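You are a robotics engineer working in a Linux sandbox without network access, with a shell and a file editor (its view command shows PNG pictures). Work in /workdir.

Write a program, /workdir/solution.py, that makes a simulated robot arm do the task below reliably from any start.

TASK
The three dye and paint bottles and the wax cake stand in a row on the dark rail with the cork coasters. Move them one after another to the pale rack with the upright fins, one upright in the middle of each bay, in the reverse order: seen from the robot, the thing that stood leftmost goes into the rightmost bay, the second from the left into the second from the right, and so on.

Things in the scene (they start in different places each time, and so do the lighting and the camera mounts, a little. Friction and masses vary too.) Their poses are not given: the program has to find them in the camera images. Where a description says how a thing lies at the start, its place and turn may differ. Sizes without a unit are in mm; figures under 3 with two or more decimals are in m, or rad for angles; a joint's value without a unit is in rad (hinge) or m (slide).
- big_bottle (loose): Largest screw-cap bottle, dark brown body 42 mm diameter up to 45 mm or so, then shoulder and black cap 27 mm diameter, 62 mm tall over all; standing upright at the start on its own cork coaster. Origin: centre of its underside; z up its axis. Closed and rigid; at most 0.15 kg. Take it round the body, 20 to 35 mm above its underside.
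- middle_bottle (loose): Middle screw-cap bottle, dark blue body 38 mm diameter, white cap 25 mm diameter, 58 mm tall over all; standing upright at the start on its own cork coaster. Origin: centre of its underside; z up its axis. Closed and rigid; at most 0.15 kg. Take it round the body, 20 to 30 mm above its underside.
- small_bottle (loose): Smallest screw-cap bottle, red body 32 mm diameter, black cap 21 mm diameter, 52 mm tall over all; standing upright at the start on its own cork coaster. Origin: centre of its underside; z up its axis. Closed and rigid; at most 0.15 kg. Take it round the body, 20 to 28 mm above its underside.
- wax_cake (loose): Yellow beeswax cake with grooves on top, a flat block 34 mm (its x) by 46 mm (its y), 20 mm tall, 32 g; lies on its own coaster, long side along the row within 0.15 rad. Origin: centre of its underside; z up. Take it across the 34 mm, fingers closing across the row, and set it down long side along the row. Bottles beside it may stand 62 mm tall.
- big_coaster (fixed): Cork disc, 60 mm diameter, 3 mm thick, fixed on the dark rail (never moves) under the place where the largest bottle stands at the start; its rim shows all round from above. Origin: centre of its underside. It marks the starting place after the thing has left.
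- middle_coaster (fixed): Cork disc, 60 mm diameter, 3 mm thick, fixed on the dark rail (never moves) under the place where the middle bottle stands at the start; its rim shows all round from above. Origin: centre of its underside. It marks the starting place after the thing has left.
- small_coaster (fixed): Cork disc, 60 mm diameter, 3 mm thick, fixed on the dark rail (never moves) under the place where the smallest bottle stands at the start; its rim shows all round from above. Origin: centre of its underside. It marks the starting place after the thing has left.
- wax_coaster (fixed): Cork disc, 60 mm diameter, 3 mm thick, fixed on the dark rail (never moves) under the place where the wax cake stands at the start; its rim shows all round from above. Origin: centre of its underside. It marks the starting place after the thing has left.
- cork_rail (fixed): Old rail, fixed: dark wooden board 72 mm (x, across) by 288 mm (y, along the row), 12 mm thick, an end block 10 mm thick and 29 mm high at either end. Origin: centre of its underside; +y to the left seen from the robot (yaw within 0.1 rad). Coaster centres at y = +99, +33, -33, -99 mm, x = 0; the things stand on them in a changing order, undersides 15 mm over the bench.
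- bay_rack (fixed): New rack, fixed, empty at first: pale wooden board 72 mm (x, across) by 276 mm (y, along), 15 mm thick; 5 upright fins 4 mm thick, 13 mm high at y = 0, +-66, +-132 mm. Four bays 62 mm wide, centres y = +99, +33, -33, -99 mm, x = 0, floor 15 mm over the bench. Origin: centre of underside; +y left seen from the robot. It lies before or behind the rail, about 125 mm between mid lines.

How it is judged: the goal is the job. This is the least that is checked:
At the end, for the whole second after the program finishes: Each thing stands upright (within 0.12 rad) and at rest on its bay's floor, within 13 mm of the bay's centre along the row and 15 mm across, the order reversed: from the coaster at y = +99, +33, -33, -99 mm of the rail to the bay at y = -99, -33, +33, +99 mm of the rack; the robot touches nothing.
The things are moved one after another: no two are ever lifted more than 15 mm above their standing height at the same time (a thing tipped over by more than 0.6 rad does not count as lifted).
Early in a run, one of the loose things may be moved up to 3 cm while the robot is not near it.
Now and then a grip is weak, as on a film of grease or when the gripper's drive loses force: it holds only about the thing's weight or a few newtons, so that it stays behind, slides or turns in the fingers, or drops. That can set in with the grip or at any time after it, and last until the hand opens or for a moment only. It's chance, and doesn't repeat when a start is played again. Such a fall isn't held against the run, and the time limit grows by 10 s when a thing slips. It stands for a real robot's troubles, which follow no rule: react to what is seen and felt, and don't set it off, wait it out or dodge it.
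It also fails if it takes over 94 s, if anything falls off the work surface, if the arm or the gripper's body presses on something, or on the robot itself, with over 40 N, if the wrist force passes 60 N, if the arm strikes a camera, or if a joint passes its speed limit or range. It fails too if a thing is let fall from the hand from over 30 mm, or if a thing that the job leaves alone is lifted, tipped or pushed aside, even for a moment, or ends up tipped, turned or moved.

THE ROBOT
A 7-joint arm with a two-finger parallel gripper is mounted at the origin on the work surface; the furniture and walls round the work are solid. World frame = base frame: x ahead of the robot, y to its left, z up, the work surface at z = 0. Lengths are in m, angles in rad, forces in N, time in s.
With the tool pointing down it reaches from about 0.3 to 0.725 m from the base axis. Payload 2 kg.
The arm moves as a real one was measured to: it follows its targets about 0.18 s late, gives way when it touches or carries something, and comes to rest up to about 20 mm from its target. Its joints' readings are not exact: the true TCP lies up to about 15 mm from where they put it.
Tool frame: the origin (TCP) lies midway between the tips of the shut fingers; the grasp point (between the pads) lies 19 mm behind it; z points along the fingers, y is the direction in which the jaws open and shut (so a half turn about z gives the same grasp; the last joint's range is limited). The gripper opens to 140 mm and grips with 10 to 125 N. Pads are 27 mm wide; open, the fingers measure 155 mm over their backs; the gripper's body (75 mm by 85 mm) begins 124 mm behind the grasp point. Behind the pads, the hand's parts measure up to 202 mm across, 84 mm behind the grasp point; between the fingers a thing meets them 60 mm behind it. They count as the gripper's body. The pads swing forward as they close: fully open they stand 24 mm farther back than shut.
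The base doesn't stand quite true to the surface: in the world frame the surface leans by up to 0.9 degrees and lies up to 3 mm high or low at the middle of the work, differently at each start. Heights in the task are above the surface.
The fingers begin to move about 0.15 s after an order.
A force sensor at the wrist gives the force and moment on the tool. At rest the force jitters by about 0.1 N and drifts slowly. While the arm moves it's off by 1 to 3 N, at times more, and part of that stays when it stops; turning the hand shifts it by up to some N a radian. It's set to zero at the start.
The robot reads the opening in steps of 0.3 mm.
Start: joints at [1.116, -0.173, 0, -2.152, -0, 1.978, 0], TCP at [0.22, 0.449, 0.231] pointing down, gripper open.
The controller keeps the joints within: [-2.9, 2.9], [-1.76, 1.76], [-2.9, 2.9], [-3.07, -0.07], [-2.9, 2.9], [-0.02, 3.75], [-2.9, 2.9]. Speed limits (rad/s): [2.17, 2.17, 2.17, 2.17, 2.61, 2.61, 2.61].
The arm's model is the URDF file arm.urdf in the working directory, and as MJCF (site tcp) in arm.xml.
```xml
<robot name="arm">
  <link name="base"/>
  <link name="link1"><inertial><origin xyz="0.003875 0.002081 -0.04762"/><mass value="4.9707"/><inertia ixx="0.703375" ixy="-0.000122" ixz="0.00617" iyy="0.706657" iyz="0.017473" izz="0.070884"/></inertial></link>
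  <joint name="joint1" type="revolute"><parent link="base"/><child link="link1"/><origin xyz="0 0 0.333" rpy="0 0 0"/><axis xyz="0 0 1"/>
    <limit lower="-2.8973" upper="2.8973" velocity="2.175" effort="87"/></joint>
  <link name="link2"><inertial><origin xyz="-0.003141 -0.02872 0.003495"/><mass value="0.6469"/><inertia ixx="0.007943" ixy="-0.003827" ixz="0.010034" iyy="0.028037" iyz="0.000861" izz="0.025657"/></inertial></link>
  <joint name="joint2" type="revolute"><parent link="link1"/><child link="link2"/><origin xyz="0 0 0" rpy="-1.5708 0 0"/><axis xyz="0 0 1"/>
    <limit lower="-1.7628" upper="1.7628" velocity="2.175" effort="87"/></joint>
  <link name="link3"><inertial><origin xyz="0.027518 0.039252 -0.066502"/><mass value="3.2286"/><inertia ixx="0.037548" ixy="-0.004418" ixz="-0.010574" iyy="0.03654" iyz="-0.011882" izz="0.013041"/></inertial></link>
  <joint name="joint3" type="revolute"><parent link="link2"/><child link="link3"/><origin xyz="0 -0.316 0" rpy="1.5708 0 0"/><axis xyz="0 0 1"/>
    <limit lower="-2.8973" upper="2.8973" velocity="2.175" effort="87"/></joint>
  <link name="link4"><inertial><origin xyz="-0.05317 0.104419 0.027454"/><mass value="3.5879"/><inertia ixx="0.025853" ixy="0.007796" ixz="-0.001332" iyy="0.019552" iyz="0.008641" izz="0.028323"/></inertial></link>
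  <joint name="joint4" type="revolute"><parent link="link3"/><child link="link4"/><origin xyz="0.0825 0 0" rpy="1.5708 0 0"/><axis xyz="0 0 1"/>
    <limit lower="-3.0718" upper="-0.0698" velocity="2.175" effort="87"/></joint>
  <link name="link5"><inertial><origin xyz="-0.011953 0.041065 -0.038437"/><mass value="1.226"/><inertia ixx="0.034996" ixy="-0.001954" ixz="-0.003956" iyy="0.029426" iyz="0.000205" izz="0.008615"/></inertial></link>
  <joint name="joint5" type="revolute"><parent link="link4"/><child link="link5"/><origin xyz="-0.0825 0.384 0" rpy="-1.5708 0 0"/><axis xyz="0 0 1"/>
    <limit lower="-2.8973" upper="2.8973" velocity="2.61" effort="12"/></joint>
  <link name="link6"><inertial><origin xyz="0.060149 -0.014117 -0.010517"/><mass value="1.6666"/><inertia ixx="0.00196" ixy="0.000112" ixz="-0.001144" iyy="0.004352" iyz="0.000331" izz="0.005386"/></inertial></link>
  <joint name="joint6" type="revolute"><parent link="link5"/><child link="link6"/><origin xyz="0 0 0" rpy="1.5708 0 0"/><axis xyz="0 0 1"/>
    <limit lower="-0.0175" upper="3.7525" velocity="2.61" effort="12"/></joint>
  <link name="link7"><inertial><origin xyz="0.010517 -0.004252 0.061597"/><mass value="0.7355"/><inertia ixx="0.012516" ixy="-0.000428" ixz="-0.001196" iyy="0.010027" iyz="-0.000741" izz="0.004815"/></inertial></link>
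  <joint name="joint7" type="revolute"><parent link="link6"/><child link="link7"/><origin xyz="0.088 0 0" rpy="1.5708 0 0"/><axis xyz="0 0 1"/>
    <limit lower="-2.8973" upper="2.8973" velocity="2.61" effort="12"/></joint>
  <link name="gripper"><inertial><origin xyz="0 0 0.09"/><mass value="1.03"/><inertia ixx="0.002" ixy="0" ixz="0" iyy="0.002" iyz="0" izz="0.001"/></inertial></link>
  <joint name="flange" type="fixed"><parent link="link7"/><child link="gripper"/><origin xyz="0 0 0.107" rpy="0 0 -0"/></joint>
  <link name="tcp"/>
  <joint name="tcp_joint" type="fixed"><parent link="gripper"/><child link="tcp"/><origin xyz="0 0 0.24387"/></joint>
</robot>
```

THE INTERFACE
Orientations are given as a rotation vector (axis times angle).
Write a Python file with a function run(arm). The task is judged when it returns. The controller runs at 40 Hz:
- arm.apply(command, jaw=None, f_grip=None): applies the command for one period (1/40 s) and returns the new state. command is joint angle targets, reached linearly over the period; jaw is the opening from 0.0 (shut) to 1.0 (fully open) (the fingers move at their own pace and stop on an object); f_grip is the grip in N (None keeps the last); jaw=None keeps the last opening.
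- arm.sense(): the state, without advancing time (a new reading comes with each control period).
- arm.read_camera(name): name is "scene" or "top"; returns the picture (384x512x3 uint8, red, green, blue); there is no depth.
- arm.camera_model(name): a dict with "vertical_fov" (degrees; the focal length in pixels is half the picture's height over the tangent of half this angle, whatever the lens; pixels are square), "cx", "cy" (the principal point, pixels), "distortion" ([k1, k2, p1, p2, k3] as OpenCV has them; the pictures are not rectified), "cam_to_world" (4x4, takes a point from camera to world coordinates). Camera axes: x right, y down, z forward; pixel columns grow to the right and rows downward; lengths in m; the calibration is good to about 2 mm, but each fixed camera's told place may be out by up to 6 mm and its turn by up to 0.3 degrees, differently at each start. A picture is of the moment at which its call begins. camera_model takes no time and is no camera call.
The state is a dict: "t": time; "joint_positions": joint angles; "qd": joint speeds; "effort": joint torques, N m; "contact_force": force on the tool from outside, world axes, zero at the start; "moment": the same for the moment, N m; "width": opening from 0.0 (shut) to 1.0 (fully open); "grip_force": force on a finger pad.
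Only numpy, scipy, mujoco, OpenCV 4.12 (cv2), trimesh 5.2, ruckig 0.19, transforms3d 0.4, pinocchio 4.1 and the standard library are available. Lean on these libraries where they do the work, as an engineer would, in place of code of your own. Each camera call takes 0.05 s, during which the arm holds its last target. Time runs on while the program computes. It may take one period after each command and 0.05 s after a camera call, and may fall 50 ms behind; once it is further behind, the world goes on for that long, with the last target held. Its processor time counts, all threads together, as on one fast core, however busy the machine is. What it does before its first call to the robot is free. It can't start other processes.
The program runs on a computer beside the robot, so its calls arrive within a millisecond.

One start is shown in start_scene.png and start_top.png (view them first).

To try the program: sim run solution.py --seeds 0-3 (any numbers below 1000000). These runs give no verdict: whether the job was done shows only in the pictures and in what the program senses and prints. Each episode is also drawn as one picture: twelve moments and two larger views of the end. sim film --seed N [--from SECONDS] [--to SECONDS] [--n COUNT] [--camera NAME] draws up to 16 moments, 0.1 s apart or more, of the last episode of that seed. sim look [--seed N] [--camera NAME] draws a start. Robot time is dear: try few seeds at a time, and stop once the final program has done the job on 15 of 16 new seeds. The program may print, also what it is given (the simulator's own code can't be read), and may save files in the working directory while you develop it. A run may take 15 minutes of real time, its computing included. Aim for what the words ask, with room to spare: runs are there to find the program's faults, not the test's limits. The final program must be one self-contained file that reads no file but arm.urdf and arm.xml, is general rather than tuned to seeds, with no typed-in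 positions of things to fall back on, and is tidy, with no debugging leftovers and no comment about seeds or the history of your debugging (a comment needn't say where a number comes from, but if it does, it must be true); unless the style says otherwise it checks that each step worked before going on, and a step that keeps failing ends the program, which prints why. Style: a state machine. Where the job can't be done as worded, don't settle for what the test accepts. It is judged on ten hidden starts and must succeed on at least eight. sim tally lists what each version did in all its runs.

View /workdir/start_scene.png

View /workdir/start_top.png

```bash
cd /workdir; ls -la; cat arm.xml; sim --help; nproc
```

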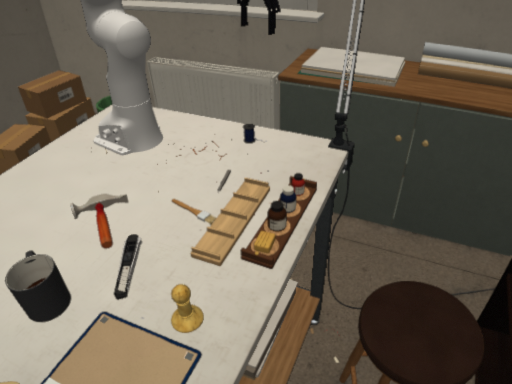

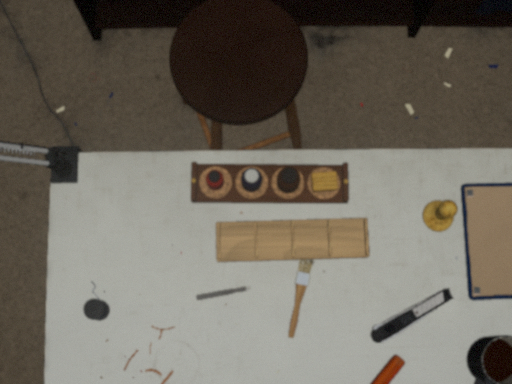

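```text
total 524
drwxr-xr-x  3 agent agent   4096 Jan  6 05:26 .
drwxr-xr-x 23 root  root    4096 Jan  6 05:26 ..
-rw-r--r--  1 agent agent   3564 Jan  1  1970 arm.urdf
-rw-r--r--  1 agent agent   2534 Jan  1  1970 arm.xml
drwxr-xr-x  2 agent agent   4096 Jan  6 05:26 pics
-rw-r--r--  1 agent agent 224825 Jan  1  1970 start_scene.png
-rw-r--r--  1 agent agent 287882 Jan  1  1970 start_top.png
<mujoco model="arm">
  <compiler angle="radian" eulerseq="XYZ"/>
  <worldbody>
    <body name="link1" pos="0 0 0.333" euler="0 0 0">
      <joint name="joint1" axis="0 0 1" range="-2.8973 2.8973" armature="0.161"/>
      <inertial pos="0.003875 0.002081 -0.04762" mass="4.9707" fullinertia="0.703375 0.706657 0.070884 -0.000122 0.00617 0.017473"/>
      <body name="link2" pos="0 0 0" euler="-1.5708 0 0">
        <joint name="joint2" axis="0 0 1" range="-1.7628 1.7628" armature="0.236"/>
        <inertial pos="-0.003141 -0.02872 0.003495" mass="0.6469" fullinertia="0.007943 0.028037 0.025657 -0.003827 0.010034 0.000861"/>
        <body name="link3" pos="0 -0.316 0" euler="1.5708 0 0">
          <joint name="joint3" axis="0 0 1" range="-2.8973 2.8973" armature="0.154"/>
          <inertial pos="0.027518 0.039252 -0.066502" mass="3.2286" fullinertia="0.037548 0.03654 0.013041 -0.004418 -0.010574 -0.011882"/>
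          <body name="link4" pos="0.0825 0 0" euler="1.5708 0 0">
            <joint name="joint4" axis="0 0 1" range="-3.0718 -0.0698" armature="0.104"/>
            <inertial pos="-0.05317 0.104419 0.027454" mass="3.5879" fullinertia="0.025853 0.019552 0.028323 0.007796 -0.001332 0.008641"/>
            <body name="link5" pos="-0.0825 0.384 0" euler="-1.5708 0 0">
              <joint name="joint5" axis="0 0 1" range="-2.8973 2.8973" armature="0.0567"/>
              <inertial pos="-0.011953 0.041065 -0.038437" mass="1.226" fullinertia="0.034996 0.029426 0.008615 -0.001954 -0.003956 0.000205"/>
              <body name="link6" pos="0 0 0" euler="1.5708 0 0">
                <joint name="joint6" axis="0 0 1" range="-0.0175 3.7525" armature="0.0485"/>
                <inertial pos="0.060149 -0.014117 -0.010517" mass="1.6666" fullinertia="0.00196 0.004352 0.005386 0.000112 -0.001144 0.000331"/>
                <body name="link7" pos="0.088 0 0" euler="1.5708 0 0">
                  <joint name="joint7" axis="0 0 1" range="-2.8973 2.8973" armature="0.033"/>
                  <inertial pos="0.010517 -0.004252 0.061597" mass="0.7355" fullinertia="0.012516 0.010027 0.004815 -0.000428 -0.001196 -0.000741"/>
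                  <body name="gripper" pos="0 0 0.107" euler="0 0 -0">
                    <inertial pos="0 0 0.090" mass="1.03" diaginertia="0.002 0.002 0.001"/>
                    <site name="tcp" pos="0 0 0.24387"/>
                  </body>
                </body>
              </body>
            </body>
          </body>
        </body>
      </body>
    </body>
  </worldbody>
</mujoco>usage: sim [-h] {run,look,film,tally} ...

positional arguments:
  {run,look,film,tally}

options:
  -h, --help            show this help message and exit
4
```

```bash
cd /workdir; sim run --help; sim look --help; sim film --help; for s in 0 1 2 3 4 5; do sim look --seed $s; done; ls pics
```

```text
usage: sim run [-h] [--seeds SEEDS] [--film] program

positional arguments:
  program

options:
  -h, --help     show this help message and exit
  --seeds SEEDS
  --film
usage: sim look [-h] [--seed SEED] [--camera CAMERA]

options:
  -h, --help       show this help message and exit
  --seed SEED
  --camera CAMERA
usage: sim film [-h] [--seed SEED] [--from START] [--to STOP] [--n N]
                [--camera CAMERA]

options:
  -h, --help       show this help message and exit
  --seed SEED
  --from START
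  --to STOP
  --n N
  --camera CAMERA
picture: /workdir/pics/look_1.png
picture: /workdir/pics/look_2.png
picture: /workdir/pics/look_3.png
picture: /workdir/pics/look_4.png
picture: /workdir/pics/look_5.png
picture: /workdir/pics/look_6.png
look_1.png
look_2.png
look_3.png
look_4.png
look_5.png
look_6.png
```

```bash
cd /workdir; python -c "
import cv2,numpy as np
ims=[cv2.imread(f'pics/look_{i}.png') for i in range(1,7)]
print(ims[0].shape)
cv2.imwrite('m.png',np.vstack([np.hstack(ims[i:i+2]) for i in (0,2,4)]))"
```

View /workdir/m.png

```text
(384, 512, 3)
```

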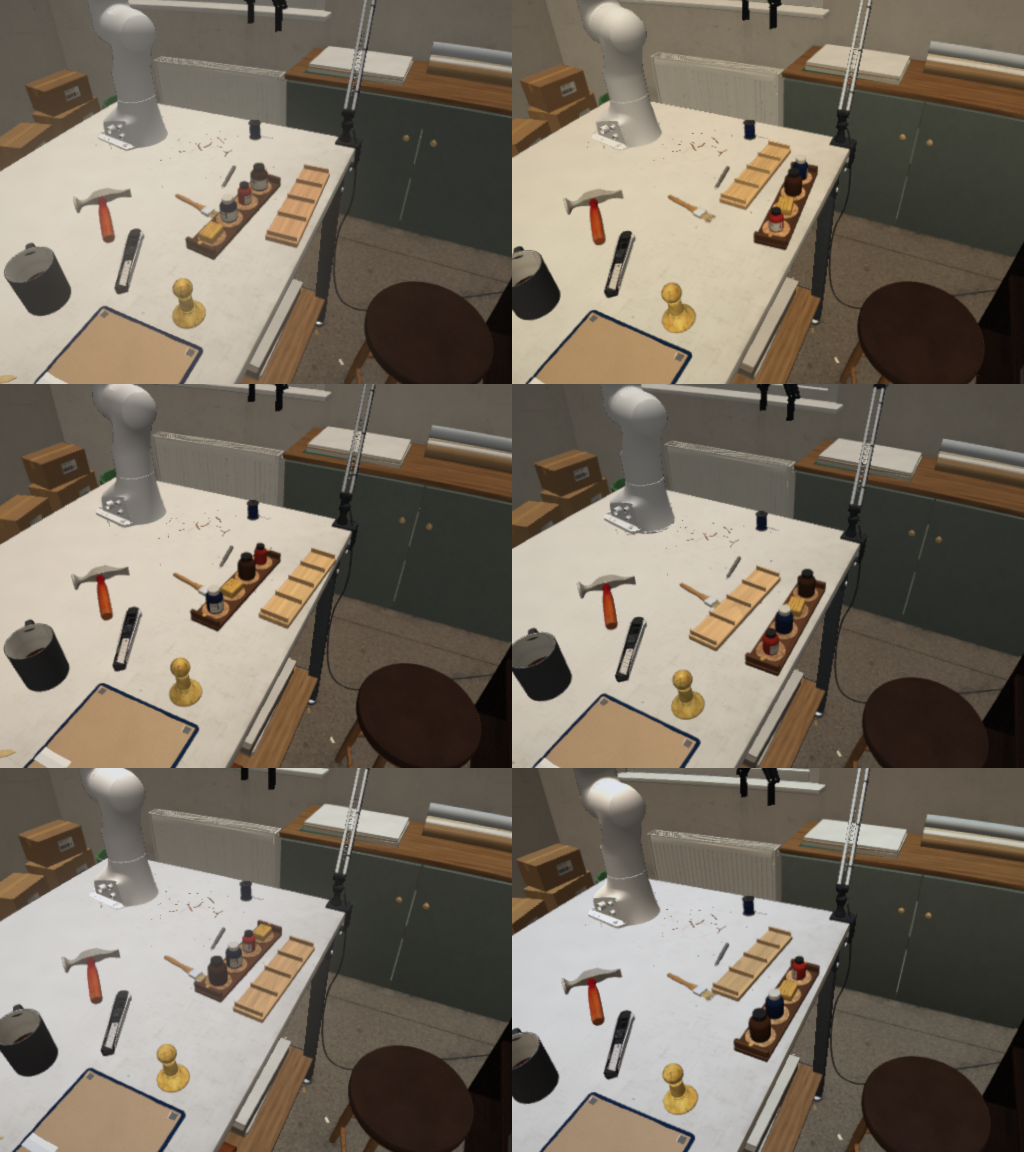

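```bash
cd /workdir; for s in 0 1 2 3 4 5; do sim look --seed $s --camera top; done; python -c "
import cv2,numpy as np
ims=[cv2.imread(f'pics/look_{i}.png') for i in range(7,13)]
cv2.imwrite('m.png',np.vstack([np.hstack(ims[i:i+2]) for i in (0,2,4)]))"
mkdir -p data
cat > probe0.py <<'E'
import numpy as np, pickle
def run(arm):
    np.set_printoptions(precision=4,suppress=True)
    print(arm.sense())
    for c in ("scene","top"): print(arm.camera_model(c))
E
sim run probe0.py --seeds 0
```

View /workdir/m.png

```text
picture: /workdir/pics/look_7.png
picture: /workdir/pics/look_8.png
picture: /workdir/pics/look_9.png
picture: /workdir/pics/look_10.png
picture: /workdir/pics/look_11.png
picture: /workdir/pics/look_12.png
seed 0: ran (1.3 s)
  peaks (forces smoothed over 0.04 s; joint_speed as a share of its limit): {'wrist_N': 0.04, 'joint_speed': 0.0}
  printed:
    {'t': 0.0, 'joint_positions': array([ 1.116 , -0.1675,  0.    , -2.1509, -0.    ,  1.9783,  0.    ]), 'qd': array([-0.0009, -0.0005, -0.0012, -0.0012, -0.0003,  0.001 ,  0.0004]), 'effort': array([ -0.1043, -26.9459,  -0.2903,  24.2234,   0.6423,   2.625 ,
            -0.0591]), 'contact_force': array([0., 0., 0.]), 'moment': array([-0.0044, -0.0028, -0.0066]), 'grip_force': 0.0, 'width': 0.9999999999999998}
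    {'vertical_fov': 52.79465999991722, 'cx': 264.6749557895967, 'cy': 193.0416145987792, 'distortion': array([-0.0919,  0.    ,  0.    ,  0.    ,  0.    ]), 'cam_to_world': array([[ 0.9134,  0.2277, -0.3375,  0.7877],
           [ 0.4066, -0.55  ,  0.7294, -0.8179],
           [-0.0195, -0.8035, -0.595 ,  0.5751],
           [ 0.    ,  0.    ,  0.    ,  1.    ]])}
    {'vertical_fov': 28.92418933231374, 'cx': 253.0654229710783, 'cy': 194.09835187136022, 'distortion': array([-0.1586,  0.    ,  0.    ,  0.    ,  0.    ]), 'cam_to_world': array([[ 0.0026, -0.9822,  0.1881,  0.271 ],
           [-1.    , -0.0014,  0.0063, -0.1541],
           [-0.0059, -0.1881, -0.9821,  1.3379],
           [ 0.    ,  0.    ,  0.    ,  1.    ]])}
1 run
```

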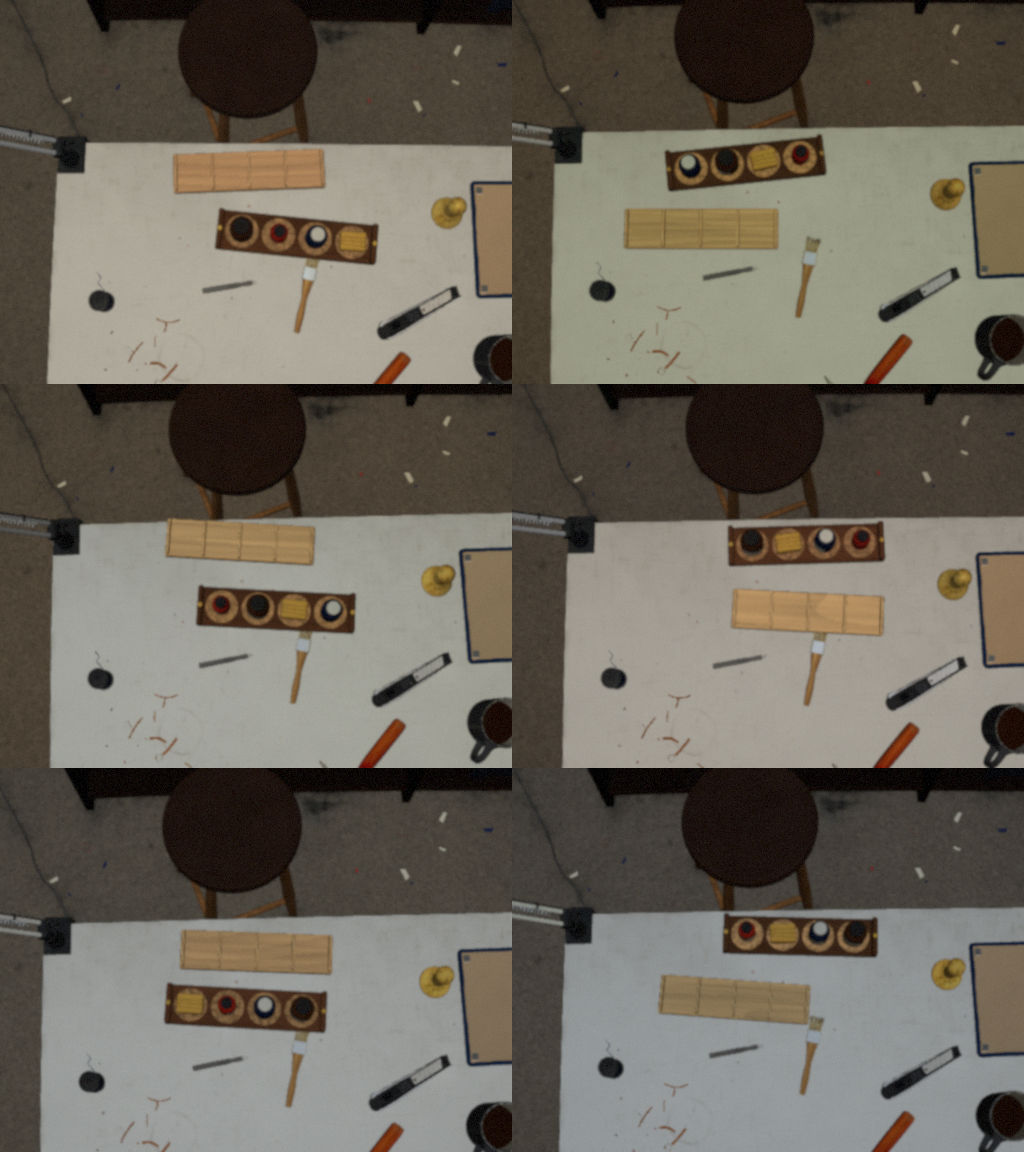

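```bash
cd /workdir; cat > probe1.py <<'E'
import numpy as np, pickle, mujoco, cv2, time
from scipy.spatial.transform import Rotation as Rot
M=mujoco.MjModel.from_xml_path('arm.xml'); D=mujoco.MjData(M)
def fk(q):
    D.qpos[:]=q; mujoco.mj_kinematics(M,D); return D.site_xpos[0].copy(), D.site_xmat[0].reshape(3,3).copy()
def down(yaw):
    c,s=np.cos(yaw),np.sin(yaw); return np.array([[c,s,0],[s,-c,0],[0,0,-1.]])
def ik(p,R,q):
    q=q.copy(); J=np.zeros((6,7)); free=[0,1,3,4,5,6]
    for _ in range(20):
        p0,R0=fk(q); e=np.r_[p-p0,Rot.from_matrix(R@R0.T).as_rotvec()]
        if np.abs(e).max()<1e-5: break
        mujoco.mj_comPos(M,D); mujoco.mj_jacSite(M,D,J[:3],J[3:],0)
        q[free]+=np.linalg.solve(J[:,free],e)
    return q
def run(arm):
    log=[];pics=[]
    s=arm.sense(); q=s['joint_positions'].copy(); print(fk(q))
    st=dict(q=q,I=np.zeros(7))
    def step(q,jaw=None,f=None):
        s=arm.apply(q+st['I'],jaw,f); st['q']=q; log.append(dict(s,qdes=q.copy(),I=st['I'].copy())); return s
    def jmove(p,yaw,T,jaw=None):
        q0=st['q'];q1=ik(np.array(p),down(yaw),q0); n=int(T*40)
        for i in range(1,n+1):
            u=i/n; step(q0+(q1-q0)*(10*u**3-15*u**4+6*u**5),jaw)
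    def hold(T,k=0,jaw=None):
        for i in range(int(T*40)):
            s=step(st['q'],jaw); st['I']+=k/40*(st['q']-s['joint_positions'])
    def snap(n):
        pics.append(dict(n=n,s=arm.sense(),top=arm.read_camera('top'),scene=arm.read_camera('scene')))
    snap('start')
    jmove([.42,.0,.2],0,2.2); hold(.8); hold(1.2,3); snap('a')
    jmove([.42,.06,.05],0,1.2); hold(.8); hold(1.2,3); snap('b')
    jmove([.42,.06,.05],np.pi/2,1.5); hold(.8); hold(1.2,3); snap('c')
    hold(1.5,3,jaw=0); snap('d')
    # slow touch
    p=np.array([.42,.06,.05]); f0=arm.sense()['contact_force']
    for i in range(200):
        p[2]-=.02/40; s=step(ik(p,down(np.pi/2),st['q']))
        if s['contact_force'][2]-f0[2]>7: break
    print('touch',p,fk(s['joint_positions'])[0]); hold(.4); snap('e')
    jmove([.42,.06,.15],np.pi/2,1.0); 
    jmove([.52,-.15,.13],np.pi/2,1.5,jaw=.55); hold(.4); hold(1.2,3); snap('f')
    jmove([.52,-.15,.13],0,1.5,jaw=1); hold(.4); hold(1.2,3); snap('g')
    pickle.dump(dict(log=log,pics=pics,cams={c:arm.camera_model(c) for c in('top','scene')}),open('data/p1.pkl','wb'))
E
sim run probe1.py --seeds 0
cat > v1.py <<'E'
import pickle,cv2,numpy as np
d=pickle.load(open('data/p1.pkl','rb'))
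P=d['pics'][1:]
cv2.imwrite('m.png',np.vstack([np.hstack([p['top'],p['scene']]) for p in P[:4]])[...,::-1])
cv2.imwrite('m2.png',np.vstack([np.hstack([p['top'],p['scene']]) for p in P[4:]])[...,::-1])
E
python v1.py; python -c "import matplotlib"
```

View /workdir/m.png

View /workdir/m2.png

```text
seed 0: ran (24.8 s)
  peaks (forces smoothed over 0.04 s; joint_speed as a share of its limit): {'wrist_N': 10.4, 'joint_speed': 0.73}
  printed:
    (array([0.21951698, 0.4489532 , 0.22862318]), array([[ 4.39286582e-01,  8.98344249e-01, -2.21590974e-03],
           [ 8.98332837e-01, -4.39292170e-01, -4.52801810e-03],
           [-5.04115081e-03, -1.52688911e-06, -9.99987293e-01]]))
    touch [ 0.42   0.06  -0.004] [0.41825822 0.05910514 0.00946531]
seed 0 drawn, picture: /workdir/pics/film_2_0.png
1 run
Traceback (most recent call last):
  File "<string>", line 1, in <module>
    import matplotlib
ModuleNotFoundError: No module named 'matplotlib'
```

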